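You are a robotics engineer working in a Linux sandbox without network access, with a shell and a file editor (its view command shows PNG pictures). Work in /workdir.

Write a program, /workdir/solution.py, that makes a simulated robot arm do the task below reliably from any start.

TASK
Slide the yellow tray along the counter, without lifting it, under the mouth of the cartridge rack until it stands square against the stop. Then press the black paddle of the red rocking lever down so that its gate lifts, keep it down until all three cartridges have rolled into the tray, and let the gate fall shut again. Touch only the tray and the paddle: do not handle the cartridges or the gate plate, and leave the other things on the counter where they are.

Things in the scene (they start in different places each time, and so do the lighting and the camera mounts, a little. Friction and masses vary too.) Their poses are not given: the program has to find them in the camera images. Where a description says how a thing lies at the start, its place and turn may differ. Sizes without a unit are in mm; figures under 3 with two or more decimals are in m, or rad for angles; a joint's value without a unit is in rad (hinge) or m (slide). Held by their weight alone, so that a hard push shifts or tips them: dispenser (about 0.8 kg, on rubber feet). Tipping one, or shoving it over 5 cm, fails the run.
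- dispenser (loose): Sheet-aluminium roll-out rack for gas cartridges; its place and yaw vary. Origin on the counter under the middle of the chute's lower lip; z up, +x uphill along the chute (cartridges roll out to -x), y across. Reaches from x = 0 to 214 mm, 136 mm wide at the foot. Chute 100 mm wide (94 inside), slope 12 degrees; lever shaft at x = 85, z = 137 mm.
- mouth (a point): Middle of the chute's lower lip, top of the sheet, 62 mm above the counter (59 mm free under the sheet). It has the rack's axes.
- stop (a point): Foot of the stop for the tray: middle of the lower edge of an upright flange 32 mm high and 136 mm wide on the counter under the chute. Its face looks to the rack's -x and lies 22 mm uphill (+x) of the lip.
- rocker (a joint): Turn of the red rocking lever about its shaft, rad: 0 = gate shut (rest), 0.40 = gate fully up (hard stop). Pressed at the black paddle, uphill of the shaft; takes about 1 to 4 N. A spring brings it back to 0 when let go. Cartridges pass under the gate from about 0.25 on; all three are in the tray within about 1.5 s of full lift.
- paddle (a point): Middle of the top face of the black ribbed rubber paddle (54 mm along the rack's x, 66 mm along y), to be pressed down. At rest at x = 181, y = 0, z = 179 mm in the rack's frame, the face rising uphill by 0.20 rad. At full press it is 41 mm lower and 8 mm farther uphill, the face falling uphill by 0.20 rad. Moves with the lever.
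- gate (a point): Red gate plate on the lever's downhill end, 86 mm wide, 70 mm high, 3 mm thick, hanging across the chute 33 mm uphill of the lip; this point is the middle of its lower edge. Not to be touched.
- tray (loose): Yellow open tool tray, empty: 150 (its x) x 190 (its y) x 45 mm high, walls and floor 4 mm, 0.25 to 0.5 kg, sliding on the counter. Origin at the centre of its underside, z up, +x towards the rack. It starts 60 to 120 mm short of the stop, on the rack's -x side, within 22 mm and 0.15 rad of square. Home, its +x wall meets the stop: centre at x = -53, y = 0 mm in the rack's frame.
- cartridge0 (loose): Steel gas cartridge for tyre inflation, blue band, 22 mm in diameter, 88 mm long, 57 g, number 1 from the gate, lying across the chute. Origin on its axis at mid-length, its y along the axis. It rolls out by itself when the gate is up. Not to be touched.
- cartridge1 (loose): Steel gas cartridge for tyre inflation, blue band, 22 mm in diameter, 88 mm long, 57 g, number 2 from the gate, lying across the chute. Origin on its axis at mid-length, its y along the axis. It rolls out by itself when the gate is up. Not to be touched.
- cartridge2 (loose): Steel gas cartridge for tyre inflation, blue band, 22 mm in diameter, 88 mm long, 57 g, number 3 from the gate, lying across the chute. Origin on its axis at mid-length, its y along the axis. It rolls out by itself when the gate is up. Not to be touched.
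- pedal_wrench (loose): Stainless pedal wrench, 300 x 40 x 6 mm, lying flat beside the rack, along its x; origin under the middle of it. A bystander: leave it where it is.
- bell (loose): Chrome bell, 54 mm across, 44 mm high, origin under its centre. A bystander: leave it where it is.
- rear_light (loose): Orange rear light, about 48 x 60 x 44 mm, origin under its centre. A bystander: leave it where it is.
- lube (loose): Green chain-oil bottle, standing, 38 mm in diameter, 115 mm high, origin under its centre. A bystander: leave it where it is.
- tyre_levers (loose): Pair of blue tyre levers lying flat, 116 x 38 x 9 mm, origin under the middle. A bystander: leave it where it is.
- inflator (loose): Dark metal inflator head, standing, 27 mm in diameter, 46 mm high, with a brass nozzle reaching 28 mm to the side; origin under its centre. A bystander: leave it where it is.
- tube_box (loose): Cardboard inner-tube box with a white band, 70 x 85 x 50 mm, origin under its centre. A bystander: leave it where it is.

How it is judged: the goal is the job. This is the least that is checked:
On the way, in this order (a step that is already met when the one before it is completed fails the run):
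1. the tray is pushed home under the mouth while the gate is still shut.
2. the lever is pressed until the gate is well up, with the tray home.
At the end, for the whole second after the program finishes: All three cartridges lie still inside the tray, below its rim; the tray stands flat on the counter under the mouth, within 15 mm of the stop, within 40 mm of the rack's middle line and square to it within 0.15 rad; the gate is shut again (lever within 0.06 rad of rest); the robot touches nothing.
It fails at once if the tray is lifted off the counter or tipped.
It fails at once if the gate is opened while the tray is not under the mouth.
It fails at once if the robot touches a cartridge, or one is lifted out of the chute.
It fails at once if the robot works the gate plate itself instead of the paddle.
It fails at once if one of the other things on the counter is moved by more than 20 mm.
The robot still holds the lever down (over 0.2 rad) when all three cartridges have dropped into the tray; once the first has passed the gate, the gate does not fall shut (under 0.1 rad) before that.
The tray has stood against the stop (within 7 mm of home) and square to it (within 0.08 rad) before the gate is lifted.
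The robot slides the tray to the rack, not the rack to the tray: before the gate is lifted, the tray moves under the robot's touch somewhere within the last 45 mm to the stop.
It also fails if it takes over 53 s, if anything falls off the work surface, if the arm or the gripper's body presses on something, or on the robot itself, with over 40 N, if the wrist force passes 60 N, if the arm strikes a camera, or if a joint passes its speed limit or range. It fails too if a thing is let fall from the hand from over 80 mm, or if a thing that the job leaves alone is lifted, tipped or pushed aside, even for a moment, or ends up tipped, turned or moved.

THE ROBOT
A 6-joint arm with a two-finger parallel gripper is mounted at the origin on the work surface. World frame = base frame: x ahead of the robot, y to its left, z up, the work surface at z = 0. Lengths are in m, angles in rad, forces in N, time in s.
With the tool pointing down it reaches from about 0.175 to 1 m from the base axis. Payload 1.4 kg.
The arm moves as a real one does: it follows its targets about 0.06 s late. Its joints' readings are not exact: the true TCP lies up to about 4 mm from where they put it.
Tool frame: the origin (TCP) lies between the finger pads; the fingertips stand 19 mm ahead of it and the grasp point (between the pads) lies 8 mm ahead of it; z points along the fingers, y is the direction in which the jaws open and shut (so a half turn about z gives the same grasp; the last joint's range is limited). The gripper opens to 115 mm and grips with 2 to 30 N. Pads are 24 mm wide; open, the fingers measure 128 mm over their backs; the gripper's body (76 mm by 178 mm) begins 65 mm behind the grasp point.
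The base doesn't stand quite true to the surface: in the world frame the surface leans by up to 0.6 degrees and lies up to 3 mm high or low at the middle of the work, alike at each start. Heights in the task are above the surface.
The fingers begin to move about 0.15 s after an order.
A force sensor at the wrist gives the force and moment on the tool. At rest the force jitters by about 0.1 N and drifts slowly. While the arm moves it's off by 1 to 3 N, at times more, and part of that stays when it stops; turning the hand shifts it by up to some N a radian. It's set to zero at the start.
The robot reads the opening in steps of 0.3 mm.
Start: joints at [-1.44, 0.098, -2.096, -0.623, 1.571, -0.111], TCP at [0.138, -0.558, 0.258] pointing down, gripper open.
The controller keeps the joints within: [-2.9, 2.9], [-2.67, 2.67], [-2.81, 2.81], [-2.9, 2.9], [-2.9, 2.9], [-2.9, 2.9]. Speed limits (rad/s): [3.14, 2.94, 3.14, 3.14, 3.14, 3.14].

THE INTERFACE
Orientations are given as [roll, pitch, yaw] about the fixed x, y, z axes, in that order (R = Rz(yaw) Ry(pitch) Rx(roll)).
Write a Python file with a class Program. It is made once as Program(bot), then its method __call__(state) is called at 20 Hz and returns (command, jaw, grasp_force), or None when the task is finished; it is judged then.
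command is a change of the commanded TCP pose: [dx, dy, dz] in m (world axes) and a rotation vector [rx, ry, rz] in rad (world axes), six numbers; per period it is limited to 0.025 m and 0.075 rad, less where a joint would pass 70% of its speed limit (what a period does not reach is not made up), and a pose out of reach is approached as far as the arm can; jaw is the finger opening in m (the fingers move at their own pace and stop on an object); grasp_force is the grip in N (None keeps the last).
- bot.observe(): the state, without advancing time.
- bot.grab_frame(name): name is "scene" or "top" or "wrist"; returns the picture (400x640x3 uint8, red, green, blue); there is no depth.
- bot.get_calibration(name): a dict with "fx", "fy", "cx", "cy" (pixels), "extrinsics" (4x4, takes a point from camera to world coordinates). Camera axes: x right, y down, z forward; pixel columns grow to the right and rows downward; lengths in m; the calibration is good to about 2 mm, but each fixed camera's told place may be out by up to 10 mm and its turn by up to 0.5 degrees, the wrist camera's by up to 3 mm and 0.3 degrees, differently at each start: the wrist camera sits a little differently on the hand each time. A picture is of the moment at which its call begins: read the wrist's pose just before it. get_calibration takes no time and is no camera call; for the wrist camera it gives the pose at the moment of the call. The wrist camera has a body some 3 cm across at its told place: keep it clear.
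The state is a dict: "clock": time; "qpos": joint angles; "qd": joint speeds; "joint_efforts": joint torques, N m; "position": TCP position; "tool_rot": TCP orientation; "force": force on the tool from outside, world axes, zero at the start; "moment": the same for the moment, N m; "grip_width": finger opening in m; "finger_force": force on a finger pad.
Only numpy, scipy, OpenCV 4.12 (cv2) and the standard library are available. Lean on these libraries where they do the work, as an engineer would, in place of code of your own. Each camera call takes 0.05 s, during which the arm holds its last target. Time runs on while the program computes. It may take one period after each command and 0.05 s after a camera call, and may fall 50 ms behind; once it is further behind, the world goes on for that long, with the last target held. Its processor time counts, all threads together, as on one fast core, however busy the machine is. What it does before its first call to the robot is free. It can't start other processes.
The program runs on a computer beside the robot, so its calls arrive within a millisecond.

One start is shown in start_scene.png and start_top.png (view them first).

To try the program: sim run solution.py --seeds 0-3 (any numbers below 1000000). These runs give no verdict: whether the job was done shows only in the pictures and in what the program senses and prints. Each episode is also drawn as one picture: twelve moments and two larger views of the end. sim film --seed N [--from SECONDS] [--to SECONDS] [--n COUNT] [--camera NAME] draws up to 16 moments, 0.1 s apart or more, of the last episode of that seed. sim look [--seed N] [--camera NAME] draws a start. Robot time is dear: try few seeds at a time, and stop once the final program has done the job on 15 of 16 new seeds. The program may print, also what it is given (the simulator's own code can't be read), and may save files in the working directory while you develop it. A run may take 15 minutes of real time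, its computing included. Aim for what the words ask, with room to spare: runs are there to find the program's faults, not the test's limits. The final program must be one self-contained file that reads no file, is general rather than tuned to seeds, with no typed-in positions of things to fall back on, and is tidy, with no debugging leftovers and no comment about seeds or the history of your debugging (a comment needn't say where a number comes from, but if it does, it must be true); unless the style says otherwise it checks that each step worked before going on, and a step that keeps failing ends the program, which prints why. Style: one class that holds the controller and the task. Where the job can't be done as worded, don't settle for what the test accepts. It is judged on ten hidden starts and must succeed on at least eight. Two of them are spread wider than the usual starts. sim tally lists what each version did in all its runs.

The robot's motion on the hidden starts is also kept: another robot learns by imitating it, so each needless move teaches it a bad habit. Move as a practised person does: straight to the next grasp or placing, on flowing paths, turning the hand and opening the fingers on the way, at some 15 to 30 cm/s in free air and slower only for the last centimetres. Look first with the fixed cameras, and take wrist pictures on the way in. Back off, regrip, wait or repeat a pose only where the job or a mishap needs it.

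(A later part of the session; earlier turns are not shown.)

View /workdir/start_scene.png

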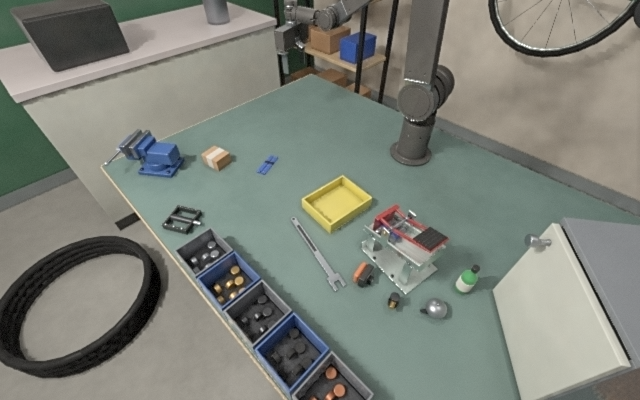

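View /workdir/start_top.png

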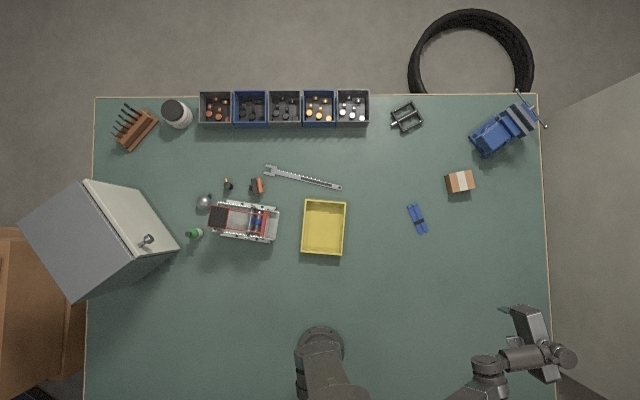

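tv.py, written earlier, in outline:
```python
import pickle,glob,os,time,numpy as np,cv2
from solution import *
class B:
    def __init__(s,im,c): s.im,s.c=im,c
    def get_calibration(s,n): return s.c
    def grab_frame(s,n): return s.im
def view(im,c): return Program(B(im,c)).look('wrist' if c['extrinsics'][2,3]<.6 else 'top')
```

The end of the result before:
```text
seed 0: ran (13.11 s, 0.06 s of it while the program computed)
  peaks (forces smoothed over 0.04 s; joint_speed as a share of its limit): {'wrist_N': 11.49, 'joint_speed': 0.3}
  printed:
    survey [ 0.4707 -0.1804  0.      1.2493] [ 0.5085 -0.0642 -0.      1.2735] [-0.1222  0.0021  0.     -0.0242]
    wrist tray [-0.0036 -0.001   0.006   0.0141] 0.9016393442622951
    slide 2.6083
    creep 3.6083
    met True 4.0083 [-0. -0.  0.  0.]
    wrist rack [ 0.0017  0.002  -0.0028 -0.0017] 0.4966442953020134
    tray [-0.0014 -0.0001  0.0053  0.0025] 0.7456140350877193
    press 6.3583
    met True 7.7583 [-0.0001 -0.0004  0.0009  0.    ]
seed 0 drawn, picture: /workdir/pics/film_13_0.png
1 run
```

```bash
cd /workdir; cat > an.py <<'E'
import pickle,glob,os,sys,numpy as np,cv2
from tv import *
np.set_printoptions(precision=1,suppress=True,linewidth=150)
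f=sorted(glob.glob('d/r_*'),key=os.path.getmtime)[int(sys.argv[1])]
log,pics=pickle.load(open(f,'rb'))
prev=None
for st,h,r in log:
    if len(sys.argv)>2 and not float(sys.argv[2])<=st['clock']<=float(sys.argv[3]): prev=st;continue
    p=P.relative(r,np.append(st['position']-(0,0,TIP),0))[:3]*1e3
    F=P.place(np.array([0,0,0,-r[3]]),st['force'])
    v=0 if prev is None else np.linalg.norm(st['position']-prev['position'])/(st['clock']-prev['clock'])
    print('%.2f'%st['clock'],p,P.relative(r,h)[:3]*1e3,'v%3d'%(v*1e3),'F %.2f %.2f %.2f'%tuple(F),'Mz %.3f'%st['moment'][2],'w%.0f'%(st['grip_width']*1e3));prev=st
I=[cv2.putText(x[1][...,::-1].copy(),'%.2f'%x[3],(5,20),0,.6,(0,255,255)) for x in pics]
while len(I)%3: I.append(I[0]*0)
cv2.imwrite('m.png',np.vstack([np.hstack(I[i:i+3]) for i in range(0,len(I),3)]))
E
python3 an.py -1
```

View /workdir/m.png

View /workdir/pics/film_13_0.png

```text
0.00 [-581.   209.9  238.1] [-579.8  209.   238.1] v  0 F 0.00 0.00 0.00 Mz 0.000 w115
0.16 [-581.   209.9  238.1] [-577.3  207.3  238.1] v  0 F -0.07 0.37 -0.01 Mz 0.005 w115
0.21 [-580.5  209.3  238.2] [-573.6  204.8  238.2] v 14 F -0.37 0.62 0.14 Mz -0.004 w115
0.26 [-578.8  207.8  238.2] [-568.6  201.4  238.2] v 46 F -0.36 0.49 -0.08 Mz 0.002 w115
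0.31 [-575.3  205.4  238.2] [-562.4  197.2  238.2] v 84 F -0.51 0.67 0.26 Mz -0.004 w115
0.36 [-570.3  202.1  238.2] [-555.   192.2  238.3] v119 F 0.15 0.86 0.31 Mz 0.004 w115
0.41 [-564.   198.1  238.2] [-546.3  186.3  238.2] v149 F -0.63 0.79 0.23 Mz -0.005 w115
0.46 [-556.6  193.1  238.2] [-536.3  179.6  238.2] v178 F -0.38 0.31 0.15 Mz 0.006 w115
0.51 [-548.   187.3  238.3] [-525.1  172.   238. ] v207 F -0.23 0.76 -0.08 Mz 0.001 w115
0.56 [-538.2  180.7  238.3] [-513.5  164.2  237.7] v237 F 0.07 0.85 -0.60 Mz 0.006 w115
0.61 [-527.2  173.2  238.2] [-501.9  156.4  237.4] v265 F -0.27 0.87 0.07 Mz -0.005 w115
0.66 [-515.4  165.4  238.1] [-490.3  148.6  237. ] v282 F 0.13 0.40 0.08 Mz 0.003 w115
0.71 [-503.5  157.5  237.9] [-478.7  140.8  236.4] v287 F -0.52 0.74 0.31 Mz 0.001 w115
0.76 [-491.6  149.6  237.6] [-467.   133.   235.7] v284 F -1.15 0.97 0.67 Mz 0.010 w115
0.81 [-479.9  141.7  237.1] [-455.4  125.3  234.9] v282 F -0.45 0.63 -0.18 Mz 0.001 w115
0.86 [-468.2  133.9  236.6] [-443.8  117.6  234. ] v280 F -0.78 -0.70 -0.04 Mz 0.004 w115
0.91 [-456.6  126.1  235.9] [-432.1  109.9  232.9] v280 F -0.45 -0.07 -0.62 Mz 0.002 w115
0.96 [-445.   118.4  235. ] [-420.5  102.2  231.6] v280 F -0.71 0.35 -0.20 Mz 0.009 w115
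1.01 [-433.3  110.7  233.9] [-408.8   94.6  230.2] v279 F 0.34 -0.46 -0.27 Mz 0.001 w115
1.06 [-421.7  103.   232.7] [-397.2   87.   228.5] v280 F 0.45 0.10 0.04 Mz 0.002 w115
1.11 [-410.    95.3  231.3] [-385.5   79.5  226.6] v280 F 0.30 -0.21 -0.09 Mz 0.008 w115
1.16 [-398.4   87.8  229.8] [-373.9   72.   224.4] v279 F 0.23 -0.39 -0.12 Mz -0.006 w115
1.21 [-386.8   80.2  228.5] [-362.3   64.6  221.9] v278 F 0.85 -0.58 -0.26 Mz 0.006 w115
1.26 [-375.2   72.6  226.7] [-350.7   57.3  219.1] v279 F -0.05 0.13 0.07 Mz 0.002 w115
1.31 [-363.6   65.1  224.6] [-339.2   50.   215.8] v278 F -0.04 0.87 -0.27 Mz 0.001 w115
1.36 [-352.    57.8  221.9] [-327.7   43.   212. ] v279 F 1.10 0.11 -0.54 Mz -0.001 w115
1.41 [-340.5   50.5  218.7] [-316.4   36.1  207.6] v280 F 0.57 0.08 -0.27 Mz -0.000 w115
1.46 [-329.1   43.3  215.1] [-305.2   29.4  202.4] v279 F -0.19 -0.43 -0.30 Mz -0.005 w115
1.51 [-317.7   36.3  210.9] [-294.3   23.1  196.2] v280 F 0.43 -0.77 -0.11 Mz -0.001 w115
1.56 [-306.5   29.5  205.9] [-284.    17.4  189.1] v279 F 0.23 0.19 0.44 Mz 0.001 w115
1.61 [-295.7   23.   200.2] [-275.4   12.8  181.5] v278 F 0.96 -0.26 0.82 Mz 0.007 w115
1.66 [-285.4   17.   193.4] [-268.3    9.3  173.6] v273 F 0.42 -0.95 0.73 Mz 0.005 w115
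1.71 [-276.2   12.1  185.7] [-262.3    6.6  165.1] v258 F 0.77 -1.08 0.06 Mz -0.003 w115
1.76 [-268.6    8.5  177.3] [-257.4    4.7  155.8] v238 F 0.67 -0.46 -0.40 Mz 0.007 w115
1.81 [-260.4    4.5  162.6] [-251.8    2.7  140.7] v219 F 0.54 -0.39 -0.27 Mz 0.011 w115
1.91 [-253.1    3.8  146.5] [-248.8    2.5  129.4] v176 F -0.06 -0.26 -0.90 Mz 0.011 w115
1.96 [-251.7    2.5  142.1] [-246.3    2.6  116.5] v 95 F -0.45 -0.75 0.65 Mz -0.001 w115
2.01 [-250.1    0.3  135.8] [-244.1    2.7  103.3] v138 F -0.30 -1.05 1.63 Mz 0.004 w115
2.06 [-247.9   -0.4  124.9] [-242.     2.8   90. ] v222 F 0.01 -0.79 1.16 Mz 0.006 w115
2.11 [-245.4    0.4  110.8] [-239.9    2.8   76.5] v286 F 0.16 -0.48 0.49 Mz 0.001 w115
2.16 [-242.8    1.5   95.7] [-237.7    2.8   64. ] v306 F -0.02 0.14 -0.39 Mz 0.000 w115
2.21 [-240.5    2.3   80.9] [-235.5    2.8   52.9] v300 F -0.44 0.58 -0.17 Mz -0.003 w115
2.26 [-238.2    2.8   66.9] [-233.1    2.7   43.4] v282 F 0.35 -0.62 0.10 Mz 0.007 w115
2.31 [-235.9    3.2   54.4] [-230.3    2.7   35.6] v256 F 0.41 -0.17 0.06 Mz 0.008 w115
2.36 [-233.4    3.5   43.7] [-227.     2.6   29.5] v219 F -0.07 -0.05 -0.90 Mz -0.001 w115
2.41 [-230.8    3.5   35.1] [-223.5    2.5   25.4] v180 F -0.09 -0.75 -0.85 Mz -0.001 w115
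2.46 [-227.6    3.5   28.5] [-219.7    2.3   23. ] v146 F -0.15 -0.34 -0.92 Mz 0.002 w115
2.51 [-224.1    3.4   23.9] [-215.8    2.2   22. ] v115 F -0.63 -0.20 -1.15 Mz 0.004 w115
2.56 [-220.3    3.1   21.5] [-214.2    2.2   22. ] v 89 F -0.15 -0.40 -0.44 Mz 0.003 w115
2.61 [-216.5    2.8   20.9] [-211.7    2.1   22. ] v 76 F 0.23 -0.47 -0.56 Mz -0.000 w115
2.66 [-213.9    2.5   21.5] [-209.2    2.    22. ] v 54 F 0.13 -0.37 -0.34 Mz 0.000 w115
2.71 [-211.7    2.    22.6] [-206.7    2.    22. ] v 49 F 0.03 -0.25 -0.42 Mz 0.002 w115
2.76 [-209.6    1.3   23.7] [-206.2    1.9   22. ] v 49 F 0.28 -0.63 -0.27 Mz 0.005 w115
2.81 [-207.5    1.    24.3] [-202.2    1.6   22. ] v 43 F -0.28 -0.55 -0.49 Mz 0.002 w115
2.86 [-206.     1.    24.3] [-197.7    1.2   22. ] v 29 F -1.69 -0.12 0.68 Mz 0.019 w115
2.91 [-203.5    0.6   24.2] [-193.2    0.9   22. ] v 51 F -1.93 -0.57 1.17 Mz 0.006 w115
2.96 [-199.4    0.3   24. ] [-188.8    0.5   22. ] v 82 F -1.35 -0.43 1.38 Mz -0.000 w115
3.01 [-194.6    0.1   23.6] [-184.3    0.2   22. ] v 97 F -1.79 -0.13 1.05 Mz -0.008 w115
3.06 [-189.6    0.1   23.1] [-179.8   -0.2   22. ] v100 F -0.89 -0.71 1.23 Mz -0.001 w115
3.11 [-184.8    0.    22.7] [-175.3   -0.5   22. ] v 97 F -0.44 -0.67 0.79 Mz -0.004 w115
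3.16 [-180.    -0.1   22.5] [-170.8   -0.8   22. ] v 94 F -1.13 -0.19 0.57 Mz 0.005 w115
3.21 [-175.5   -0.5   22.5] [-166.3   -1.1   22. ] v 91 F -1.36 -0.28 0.90 Mz 0.007 w115
3.26 [-171.    -0.9   22.5] [-161.8   -1.4   22. ] v 89 F -0.84 -0.65 0.96 Mz 0.004 w115
3.31 [-166.5   -1.2   22.5] [-157.3   -1.7   22. ] v 90 F -1.28 -0.78 0.62 Mz 0.015 w115
3.36 [-162.    -1.5   22.5] [-152.9   -2.    22. ] v 89 F -1.46 -0.43 0.60 Mz 0.002 w115
3.41 [-157.5   -1.8   22.5] [-148.7   -2.2   22. ] v 89 F -1.28 -0.03 0.97 Mz 0.012 w115
3.46 [-153.1   -2.    22.5] [-146.4   -2.2   22. ] v 89 F -0.78 -0.32 1.10 Mz -0.001 w115
3.51 [-148.9   -2.2   22.5] [-145.3   -2.3   22. ] v 83 F -0.12 -0.63 0.41 Mz -0.004 w115
3.56 [-146.    -2.3   22.4] [-145.    -2.3   22. ] v 58 F -0.58 -0.69 0.52 Mz -0.008 w115
3.61 [-144.6   -2.2   22.4] [-144.2   -2.3   22. ] v 28 F -0.43 -0.30 0.41 Mz 0.004 w115
3.66 [-144.2   -2.3   22.4] [-143.5   -2.3   22. ] v  7 F -1.03 -0.20 0.54 Mz 0.052 w115
3.71 [-144.1   -2.3   22.4] [-142.7   -2.3   22. ] v  2 F -1.15 -0.08 0.66 Mz 0.057 w115
3.76 [-143.7   -2.3   22.4] [-142.    -2.3   22. ] v  8 F -1.04 -0.31 0.60 Mz 0.023 w115
3.81 [-143.1   -2.3   22.4] [-141.2   -2.3   22. ] v 11 F -1.14 -0.42 0.44 Mz 0.007 w115
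3.86 [-142.4   -2.3   22.4] [-140.5   -2.3   22. ] v 13 F -1.06 -0.45 0.61 Mz 0.007 w115
3.91 [-141.7   -2.3   22.4] [-139.7   -2.3   22. ] v 15 F -0.87 -0.57 0.37 Mz -0.001 w115
3.96 [-141.    -2.3   22.4] [-139.    -2.3   22. ] v 13 F -2.92 0.04 0.50 Mz -0.060 w115
4.01 [-140.8   -2.3   22.5] [-140.5   -2.3   22.1] v  5 F -5.25 -0.54 -0.91 Mz -0.070 w115
4.06 [-140.2   -2.3   22.5] [-143.3   -2.3   23.2] v 11 F -3.87 -0.66 -0.96 Mz -0.107 w115
4.11 [-140.3   -2.3   22.6] [-145.9   -2.3   25.7] v  2 F -1.21 -0.94 -1.26 Mz -0.104 w115
4.16 [-141.7   -1.9   22.9] [-148.    -2.3   29.9] v 28 F -0.23 -0.70 -0.50 Mz -0.001 w115
4.21 [-144.    -1.2   24.1] [-149.4   -2.3   36.1] v 55 F 0.07 -0.71 -0.59 Mz 0.007 w115
4.26 [-146.5   -0.8   27.3] [-150.    -2.3   43.8] v 81 F -0.50 -0.65 -0.64 Mz -0.004 w115
4.31 [-148.4   -0.9   33. ] [-149.6   -2.3   53.1] v118 F -0.22 -0.44 -1.13 Mz 0.010 w115
4.36 [-149.3   -1.2   40.7] [-148.3   -2.3   63.9] v156 F -0.42 -0.37 -1.15 Mz -0.003 w115
4.41 [-149.4   -1.3   50.2] [-146.2   -2.3   76. ] v188 F 0.07 0.23 -0.50 Mz 0.006 w115
4.46 [-148.7   -1.3   61. ] [-143.    -2.3   89.4] v217 F 0.16 -0.84 -1.04 Mz -0.006 w115
4.51 [-146.9   -1.3   73.2] [-139.2   -2.3  102.9] v246 F -0.29 -0.84 -0.78 Mz -0.003 w115
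4.56 [-143.9   -0.9   86.4] [-134.6   -2.3  116.1] v270 F 0.61 -0.51 -1.00 Mz -0.006 w115
4.61 [-140.2   -0.8  100.5] [-129.1   -2.2  128.9] v290 F 0.08 -0.46 -0.16 Mz -0.004 w111
4.66 [-135.7   -1.   114.8] [-122.5   -2.2  141.3] v300 F -0.66 -0.84 -0.19 Mz 0.005 w105
4.71 [-130.3   -1.4  128.7] [-114.8   -2.2  153. ] v297 F -1.03 -0.33 0.45 Mz -0.001 w98
4.76 [-124.    -1.7  141.8] [-106.1   -2.2  163.9] v292 F -0.93 -0.34 0.42 Mz 0.009 w90
4.81 [-116.5   -1.8  154. ] [-96.3  -2.1 174. ] v286 F -1.04 -0.53 0.00 Mz -0.001 w82
4.86 [-107.9   -1.8  165.2] [-85.8  -2.1 183.2] v281 F -0.78 -0.96 0.05 Mz -0.003 w74
4.91 [-98.3  -1.8 175.5] [-74.5  -2.  191.5] v281 F -0.40 -1.07 0.40 Mz 0.005 w66
4.96 [-87.8  -1.8 184.9] [-62.7  -1.9 198.9] v281 F -0.32 -0.55 0.55 Mz 0.003 w58
5.01 [-76.6  -1.7 193.3] [-50.3  -1.8 205.6] v280 F -0.50 -1.13 0.27 Mz -0.007 w50
5.06 [-64.7  -1.6 200.8] [-37.7  -1.7 211.5] v279 F -0.79 -0.54 -0.27 Mz -0.003 w42
5.11 [-52.4  -1.5 207.5] [-24.7  -1.6 216.7] v280 F -0.51 0.25 -0.49 Mz 0.012 w34
5.16 [-39.7  -1.3 213.3] [-11.5  -1.5 221.3] v279 F -1.00 0.25 -1.01 Mz 0.005 w26
5.21 [-26.7  -1.2 218.5] [  1.9  -1.4 225.4] v279 F -0.85 -0.82 -0.27 Mz 0.003 w18
5.26 [-13.5  -1.  223. ] [ 15.5  -1.3 229. ] v279 F -0.63 -0.76 0.37 Mz 0.000 w11
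5.31 [ -0.1  -0.9 227. ] [ 29.1  -1.2 232.1] v279 F -0.69 -0.96 -0.58 Mz -0.004 w4
5.36 [ 13.5  -0.8 230.5] [ 42.9  -1.1 234.7] v279 F 0.01 -0.38 0.34 Mz -0.001 w1
5.41 [ 24.7   0.5 236.7] [ 40.5   0.  237.6] v280 F 0.37 0.28 -0.75 Mz 0.011 w0
5.51 [ 42.7  -0.3 241.5] [ 54.9  -0.2 239. ] v186 F 1.37 -0.53 0.84 Mz 0.005 w0
5.56 [ 43.6  -0.3 241. ] [ 69.3  -0.3 240. ] v 21 F -2.70 -0.89 0.48 Mz -0.002 w0
5.61 [ 51.1   0.8 240. ] [ 83.6  -0.4 240.6] v151 F -1.62 -0.21 -0.24 Mz -0.002 w0
5.66 [ 64.1   1.3 240.1] [ 97.8  -0.4 240.5] v260 F -0.26 -0.38 -0.07 Mz 0.007 w0
5.71 [ 79.    0.8 241.1] [112.   -0.4 239.7] v298 F -0.80 -0.99 0.68 Mz 0.000 w0
5.76 [ 93.9   0.1 241.8] [126.   -0.3 237.9] v299 F -0.54 -0.86 0.60 Mz -0.000 w0
5.81 [108.5  -0.1 241.4] [138.9  -0.2 235.1] v291 F -0.08 -0.94 0.66 Mz 0.003 w0
5.86 [122.8  -0.2 240.1] [150.   -0.2 231.3] v286 F -0.24 -0.62 0.41 Mz 0.007 w0
5.91 [136.1  -0.3 237.6] [159.   -0.1 226.8] v270 F 0.19 -0.89 0.65 Mz -0.002 w0
5.96 [147.7  -0.3 233.8] [166.3  -0.1 221.6] v244 F 0.83 -0.89 0.70 Mz 0.001 w0
6.01 [157.3  -0.2 229.1] [171.9  -0.  215.8] v213 F 1.03 -0.46 0.67 Mz 0.003 w0
6.06 [164.8  -0.  223.6] [176.2  -0.  209.4] v187 F 0.71 -0.71 0.18 Mz -0.002 w0
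6.11 [170.7   0.1 217.5] [179.1   0.  202.4] v167 F 0.57 -0.36 0.21 Mz 0.004 w0
6.16 [175.1  -0.1 211.4] [180.4   0.  196.6] v151 F 0.35 -0.05 0.47 Mz 0.004 w0
6.21 [178.1  -0.4 204.8] [180.9   0.  192.1] v144 F 0.06 -0.24 0.36 Mz -0.008 w0
6.26 [179.6  -0.2 198.1] [181.    0.  189.1] v137 F -0.16 -0.07 -0.03 Mz 0.002 w0
6.31 [179.9   0.3 192.2] [181.  -0. 189.] v119 F -0.29 -0.06 -0.56 Mz 0.006 w0
6.36 [179.7   0.8 188. ] [181.1  -0.  186.5] v 84 F -0.07 -0.50 -0.79 Mz 0.002 w0
6.41 [179.6   1.1 186.4] [181.3   0.  184. ] v 32 F -0.10 -0.20 -0.55 Mz -0.003 w0
6.46 [179.9   0.3 186.5] [181.7   0.  181.5] v 17 F -0.17 -0.36 0.03 Mz -0.000 w0
6.51 [180.6  -0.8 186.4] [182.1  -0.  179.1] v 24 F -0.35 -0.09 0.46 Mz 0.001 w0
6.56 [181.1  -1.2 184.9] [182.6   0.  176.6] v 33 F -0.59 -0.13 0.32 Mz 0.004 w0
6.61 [181.7  -1.1 182.3] [183.2   0.  174.2] v 53 F 0.23 -0.50 0.80 Mz -0.000 w0
6.66 [182.3  -0.8 179.2] [183.7   0.  171.8] v 63 F 0.72 -1.18 0.78 Mz -0.000 w0
6.71 [182.9  -0.6 176. ] [184.3   0.  169.3] v 64 F 0.66 -1.14 0.96 Mz 0.000 w0
6.76 [183.5  -0.4 173. ] [184.9  -0.  166.9] v 61 F 0.47 -0.73 0.92 Mz -0.002 w0
6.81 [184.2  -0.3 170.3] [185.5   0.  164.5] v 56 F 0.48 -0.99 0.82 Mz -0.009 w0
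6.86 [184.8  -0.2 167.7] [186.1  -0.  162. ] v 53 F 0.82 -1.07 1.24 Mz -0.003 w0
6.91 [185.5  -0.2 165.2] [186.6   0.  159.6] v 50 F 0.83 -0.59 1.36 Mz -0.009 w0
6.96 [186.1  -0.2 162.8] [187.2   0.  157.2] v 49 F 0.35 -0.82 1.19 Mz 0.002 w0
7.01 [186.6  -0.2 160.4] [187.7  -0.  154.7] v 50 F 0.23 -1.08 1.19 Mz -0.005 w0
7.06 [187.1  -0.2 157.9] [188.3   0.  152.3] v 49 F 0.14 -0.70 1.54 Mz 0.004 w0
7.11 [187.6  -0.2 155.5] [188.7   0.  149.8] v 49 F 0.26 -0.61 1.69 Mz 0.009 w0
7.16 [188.1  -0.2 153. ] [189.2   0.  147.4] v 50 F 0.13 -0.83 2.15 Mz 0.001 w0
7.21 [188.5  -0.2 150.5] [189.3   0.  146.7] v 49 F -0.58 -0.72 1.66 Mz 0.008 w0
7.26 [188.8  -0.1 148. ] [189.3   0.  145.9] v 50 F -0.63 -1.25 1.18 Mz 0.010 w0
7.31 [189.    0.1 146.2] [189.3  -0.  145.2] v 36 F 0.24 -1.48 1.32 Mz 0.008 w0
7.36 [189.1   0.1 145.4] [189.3   0.  144.4] v 16 F -0.12 -0.72 1.62 Mz 0.004 w0
7.41 [189.2   0.1 145.1] [189.3   0.  143.7] v  6 F -0.29 -0.06 1.81 Mz -0.008 w0
7.46 [189.2   0.  144.9] [189.3  -0.  142.9] v  4 F -0.23 0.10 1.91 Mz 0.001 w0
7.51 [189.3  -0.  144.5] [189.3  -0.  142.2] v  7 F -0.08 0.24 1.84 Mz -0.009 w0
7.56 [189.4  -0.1 144. ] [189.4   0.  141.4] v 10 F 0.32 -0.38 1.90 Mz -0.001 w0
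7.61 [189.4  -0.2 143.3] [189.4   0.  140.7] v 14 F 0.33 -0.09 1.83 Mz -0.002 w0
7.66 [189.4  -0.1 142.4] [189.4   0.  139.9] v 16 F 0.50 -0.16 1.90 Mz 0.007 w0
7.71 [189.4  -0.1 141.5] [189.4  -0.  139.2] v 18 F 0.84 -0.14 1.91 Mz -0.000 w0
7.76 [189.5  -0.2 140.8] [189.4  -0.  139.2] v 13 F 0.35 1.48 5.69 Mz -0.021 w0
7.81 [189.6  -0.4 140.3] [189.4  -0.  139.2] v 10 F -0.66 3.75 9.18 Mz -0.037 w0
7.86 [189.6  -0.4 140.2] [189.4  -0.  139.2] v  3 F -1.14 4.36 10.47 Mz -0.052 w0
7.91 [189.6  -0.4 140.1] [189.4  -0.  139.2] v  0 F -1.21 4.37 10.36 Mz -0.046 w0
7.96 [189.6  -0.4 140.2] [189.4  -0.  139.2] v  0 F -1.24 4.37 10.38 Mz -0.051 w0
8.01 [189.6  -0.4 140.1] [189.4  -0.  139.2] v  0 F -1.24 4.38 10.42 Mz -0.044 w0
8.06 [189.6  -0.4 140.1] [189.4  -0.  139.2] v  0 F -1.23 4.34 10.30 Mz -0.043 w0
8.16 [189.6  -0.4 140.1] [189.4  -0.  139.2] v  0 F -1.24 4.35 10.36 Mz -0.046 w0
8.21 [189.6  -0.4 140.1] [189.4  -0.  139.2] v  0 F -1.21 4.37 10.42 Mz -0.042 w0
8.26 [189.6  -0.4 140.1] [189.4  -0.  139.2] v  0 F -1.19 4.27 10.40 Mz -0.049 w0
8.31 [189.6  -0.4 140.2] [189.4  -0.  139.2] v  0 F -1.26 4.38 10.39 Mz -0.048 w0
8.36 [189.6  -0.4 140.1] [189.4  -0.  139.2] v  1 F -1.29 4.36 10.36 Mz -0.047 w0
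8.41 [189.6  -0.4 140.2] [189.4  -0.  139.2] v  1 F -1.27 4.38 10.36 Mz -0.052 w0
8.51 [189.6  -0.4 140.1] [189.4  -0.  139.2] v  0 F -1.20 4.38 10.32 Mz -0.037 w0
8.56 [189.6  -0.4 140.1] [189.4  -0.  139.2] v  0 F -1.17 4.32 10.42 Mz -0.051 w0
8.61 [189.6  -0.4 140.1] [189.4  -0.  139.2] v  0 F -1.27 4.40 10.39 Mz -0.044 w0
8.66 [189.6  -0.4 140.1] [189.4  -0.  139.2] v  0 F -1.24 4.39 10.28 Mz -0.047 w0
8.71 [189.6  -0.4 140.1] [189.4  -0.  139.2] v  0 F -1.28 4.32 10.35 Mz -0.049 w0
8.76 [189.6  -0.4 140.2] [189.4  -0.  139.2] v  0 F -1.18 4.36 10.38 Mz -0.047 w0
8.86 [189.6  -0.4 140.1] [189.4  -0.  139.2] v  0 F -1.25 4.34 10.29 Mz -0.046 w0
8.91 [189.6  -0.4 140.1] [189.4  -0.  139.2] v  0 F -1.28 4.36 10.39 Mz -0.048 w0
8.96 [189.6  -0.4 140.2] [189.4  -0.  139.2] v  0 F -1.21 4.28 10.38 Mz -0.038 w0
9.01 [189.6  -0.4 140.2] [189.4  -0.  139.2] v  0 F -1.21 4.38 10.35 Mz -0.055 w0
9.06 [189.6  -0.4 140.1] [189.4  -0.  139.2] v  0 F -1.19 4.38 10.35 Mz -0.052 w0
9.11 [189.6  -0.4 140.1] [189.4  -0.  139.2] v  0 F -1.27 4.40 10.38 Mz -0.053 w0
9.21 [189.6  -0.4 140.1] [189.4  -0.  139.2] v  0 F -1.31 4.41 10.35 Mz -0.049 w0
9.26 [189.6  -0.4 140.1] [189.4  -0.  139.2] v  0 F -1.27 4.42 10.37 Mz -0.045 w0
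9.31 [189.6  -0.4 140.2] [189.4  -0.  139.2] v  0 F -1.31 4.34 10.39 Mz -0.055 w0
9.36 [189.6  -0.4 140.2] [189.4  -0.  139.2] v  0 F -1.20 4.41 10.33 Mz -0.040 w0
9.41 [189.6  -0.4 140.1] [189.4  -0.  139.2] v  0 F -1.21 4.41 10.39 Mz -0.041 w0
9.46 [189.6  -0.4 140.1] [189.2   0.  140.7] v  0 F -1.21 4.36 10.36 Mz -0.050 w0
9.61 [189.6  -0.4 140.1] [188.9   0.  143.6] v  0 F -1.17 4.09 10.10 Mz -0.047 w0
9.66 [189.5  -0.2 140.6] [188.2  -0.  148.1] v  9 F 0.33 -0.36 6.21 Mz -0.006 w0
9.71 [189.2   0.5 141.8] [187.6  -0.  152.5] v 28 F 1.14 -2.12 0.83 Mz 0.022 w0
9.76 [188.6   1.3 144.6] [186.8   0.  157. ] v 60 F 1.35 -2.06 0.81 Mz 0.025 w0
9.81 [188.    1.4 149.4] [186.1   0.  161.4] v 96 F 1.33 -1.26 1.08 Mz 0.018 w0
9.86 [187.3   1.2 155.1] [185.4  -0.  165.9] v114 F -0.39 0.80 1.10 Mz -0.005 w0
9.91 [186.4   1.  160.6] [184.8  -0.  170.3] v112 F -0.41 0.29 0.47 Mz 0.000 w0
9.96 [185.6   0.7 165.9] [184.2  -0.  174.8] v106 F -0.68 0.33 0.27 Mz 0.004 w0
10.01 [184.9   0.5 170.8] [183.6  -0.  179.3] v 99 F -0.26 0.21 -0.12 Mz -0.000 w0
10.06 [184.2   0.3 175.4] [183.1   0.  183.7] v 91 F 0.17 -0.39 0.32 Mz 0.014 w0
10.11 [183.5   0.2 179.7] [182.7  -0.  188.2] v 88 F -0.42 -0.62 0.13 Mz 0.004 w0
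10.16 [183.    0.2 184.1] [182.3   0.  192.7] v 87 F 0.45 -0.14 -0.46 Mz -0.005 w0
10.21 [182.6   0.1 188.4] [182.   -0.  197.2] v 87 F 0.07 0.06 -0.26 Mz 0.002 w0
10.26 [182.2   0.1 192.8] [181.7  -0.  201.7] v 87 F -0.07 0.11 -0.42 Mz -0.002 w0
10.31 [181.9   0.1 197.2] [181.5  -0.  206.2] v 89 F -0.35 -0.49 -0.08 Mz 0.005 w0
10.36 [181.6   0.1 201.8] [181.3  -0.  210.7] v 90 F -0.40 -0.55 -0.17 Mz 0.005 w0
10.41 [181.4   0.  206.3] [181.2  -0.  215.2] v 91 F 0.11 0.04 0.09 Mz -0.001 w0
10.46 [181.2   0.  210.8] [181.1  -0.  219.7] v 90 F 0.17 -0.51 -0.42 Mz -0.006 w0
10.51 [181.1  -0.  215.4] [181.    0.  224.1] v 90 F -0.29 -0.58 0.10 Mz -0.008 w0
10.56 [181.   -0.  219.9] [181.    0.  226.9] v 89 F -0.01 -0.64 0.02 Mz 0.009 w0
10.61 [181.   -0.1 224.4] [181.   -0.  228.3] v 90 F -0.41 -0.64 0.05 Mz -0.001 w0
10.66 [181.1  -0.4 228.4] [181.  -0. 229.] v 79 F -0.34 -0.93 0.63 Mz 0.000 w0
10.71 [181.2  -0.8 230.9] [181.  -0. 229.] v 51 F -0.15 -0.61 0.80 Mz -0.001 w0
10.86 [181.1  -0.5 230.8] [181.  -0. 229.] v  2 F -0.09 -0.35 0.03 Mz 0.003 w0
10.91 [181.   -0.3 230.2] [181.  -0. 229.] v 11 F 0.02 -0.68 -0.07 Mz -0.001 w0
10.96 [181.   -0.2 229.8] [181.  -0. 229.] v  9 F 0.07 -0.53 -0.20 Mz -0.002 w0
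11.01 [180.9  -0.1 229.5] [181.  -0. 229.] v  6 F 0.03 -0.47 -0.13 Mz -0.011 w0
11.06 [180.9  -0.1 229.4] [181.  -0. 229.] v  2 F -0.02 -0.54 -0.10 Mz -0.002 w0
11.11 [180.9  -0.1 229.4] [181.  -0. 229.] v  0 F 0.02 -0.39 -0.10 Mz -0.002 w0
11.21 [181.   -0.  229.3] [181.  -0. 229.] v  0 F 0.07 -0.44 -0.13 Mz -0.002 w0
11.26 [180.9  -0.1 229.4] [181.  -0. 229.] v  0 F -0.06 -0.43 -0.07 Mz -0.003 w0
11.31 [180.9  -0.1 229.4] [181.  -0. 229.] v  0 F 0.02 -0.41 -0.16 Mz 0.002 w0
11.36 [180.9  -0.  229.3] [181.  -0. 229.] v  0 F 0.03 -0.38 -0.10 Mz -0.004 w0
11.41 [180.9  -0.  229.4] [181.  -0. 229.] v  0 F -0.04 -0.48 -0.07 Mz -0.000 w0
11.46 [180.9  -0.  229.3] [181.  -0. 229.] v  0 F 0.00 -0.55 -0.06 Mz -0.004 w0
11.56 [180.9  -0.  229.3] [181.  -0. 229.] v  0 F -0.03 -0.40 -0.01 Mz 0.001 w0
11.61 [180.9  -0.  229.3] [181.  -0. 229.] v  0 F -0.01 -0.36 -0.09 Mz 0.000 w0
11.66 [180.9   0.  229.3] [181.  -0. 229.] v  0 F 0.02 -0.42 -0.02 Mz 0.014 w0
11.71 [180.9  -0.  229.3] [181.  -0. 229.] v  1 F 0.03 -0.40 -0.00 Mz 0.013 w0
11.76 [180.9  -0.  229.3] [181.  -0. 229.] v  0 F 0.04 -0.42 -0.05 Mz 0.008 w0
11.81 [180.9  -0.  229.3] [181.  -0. 229.] v  0 F 0.04 -0.44 -0.09 Mz 0.003 w0
```

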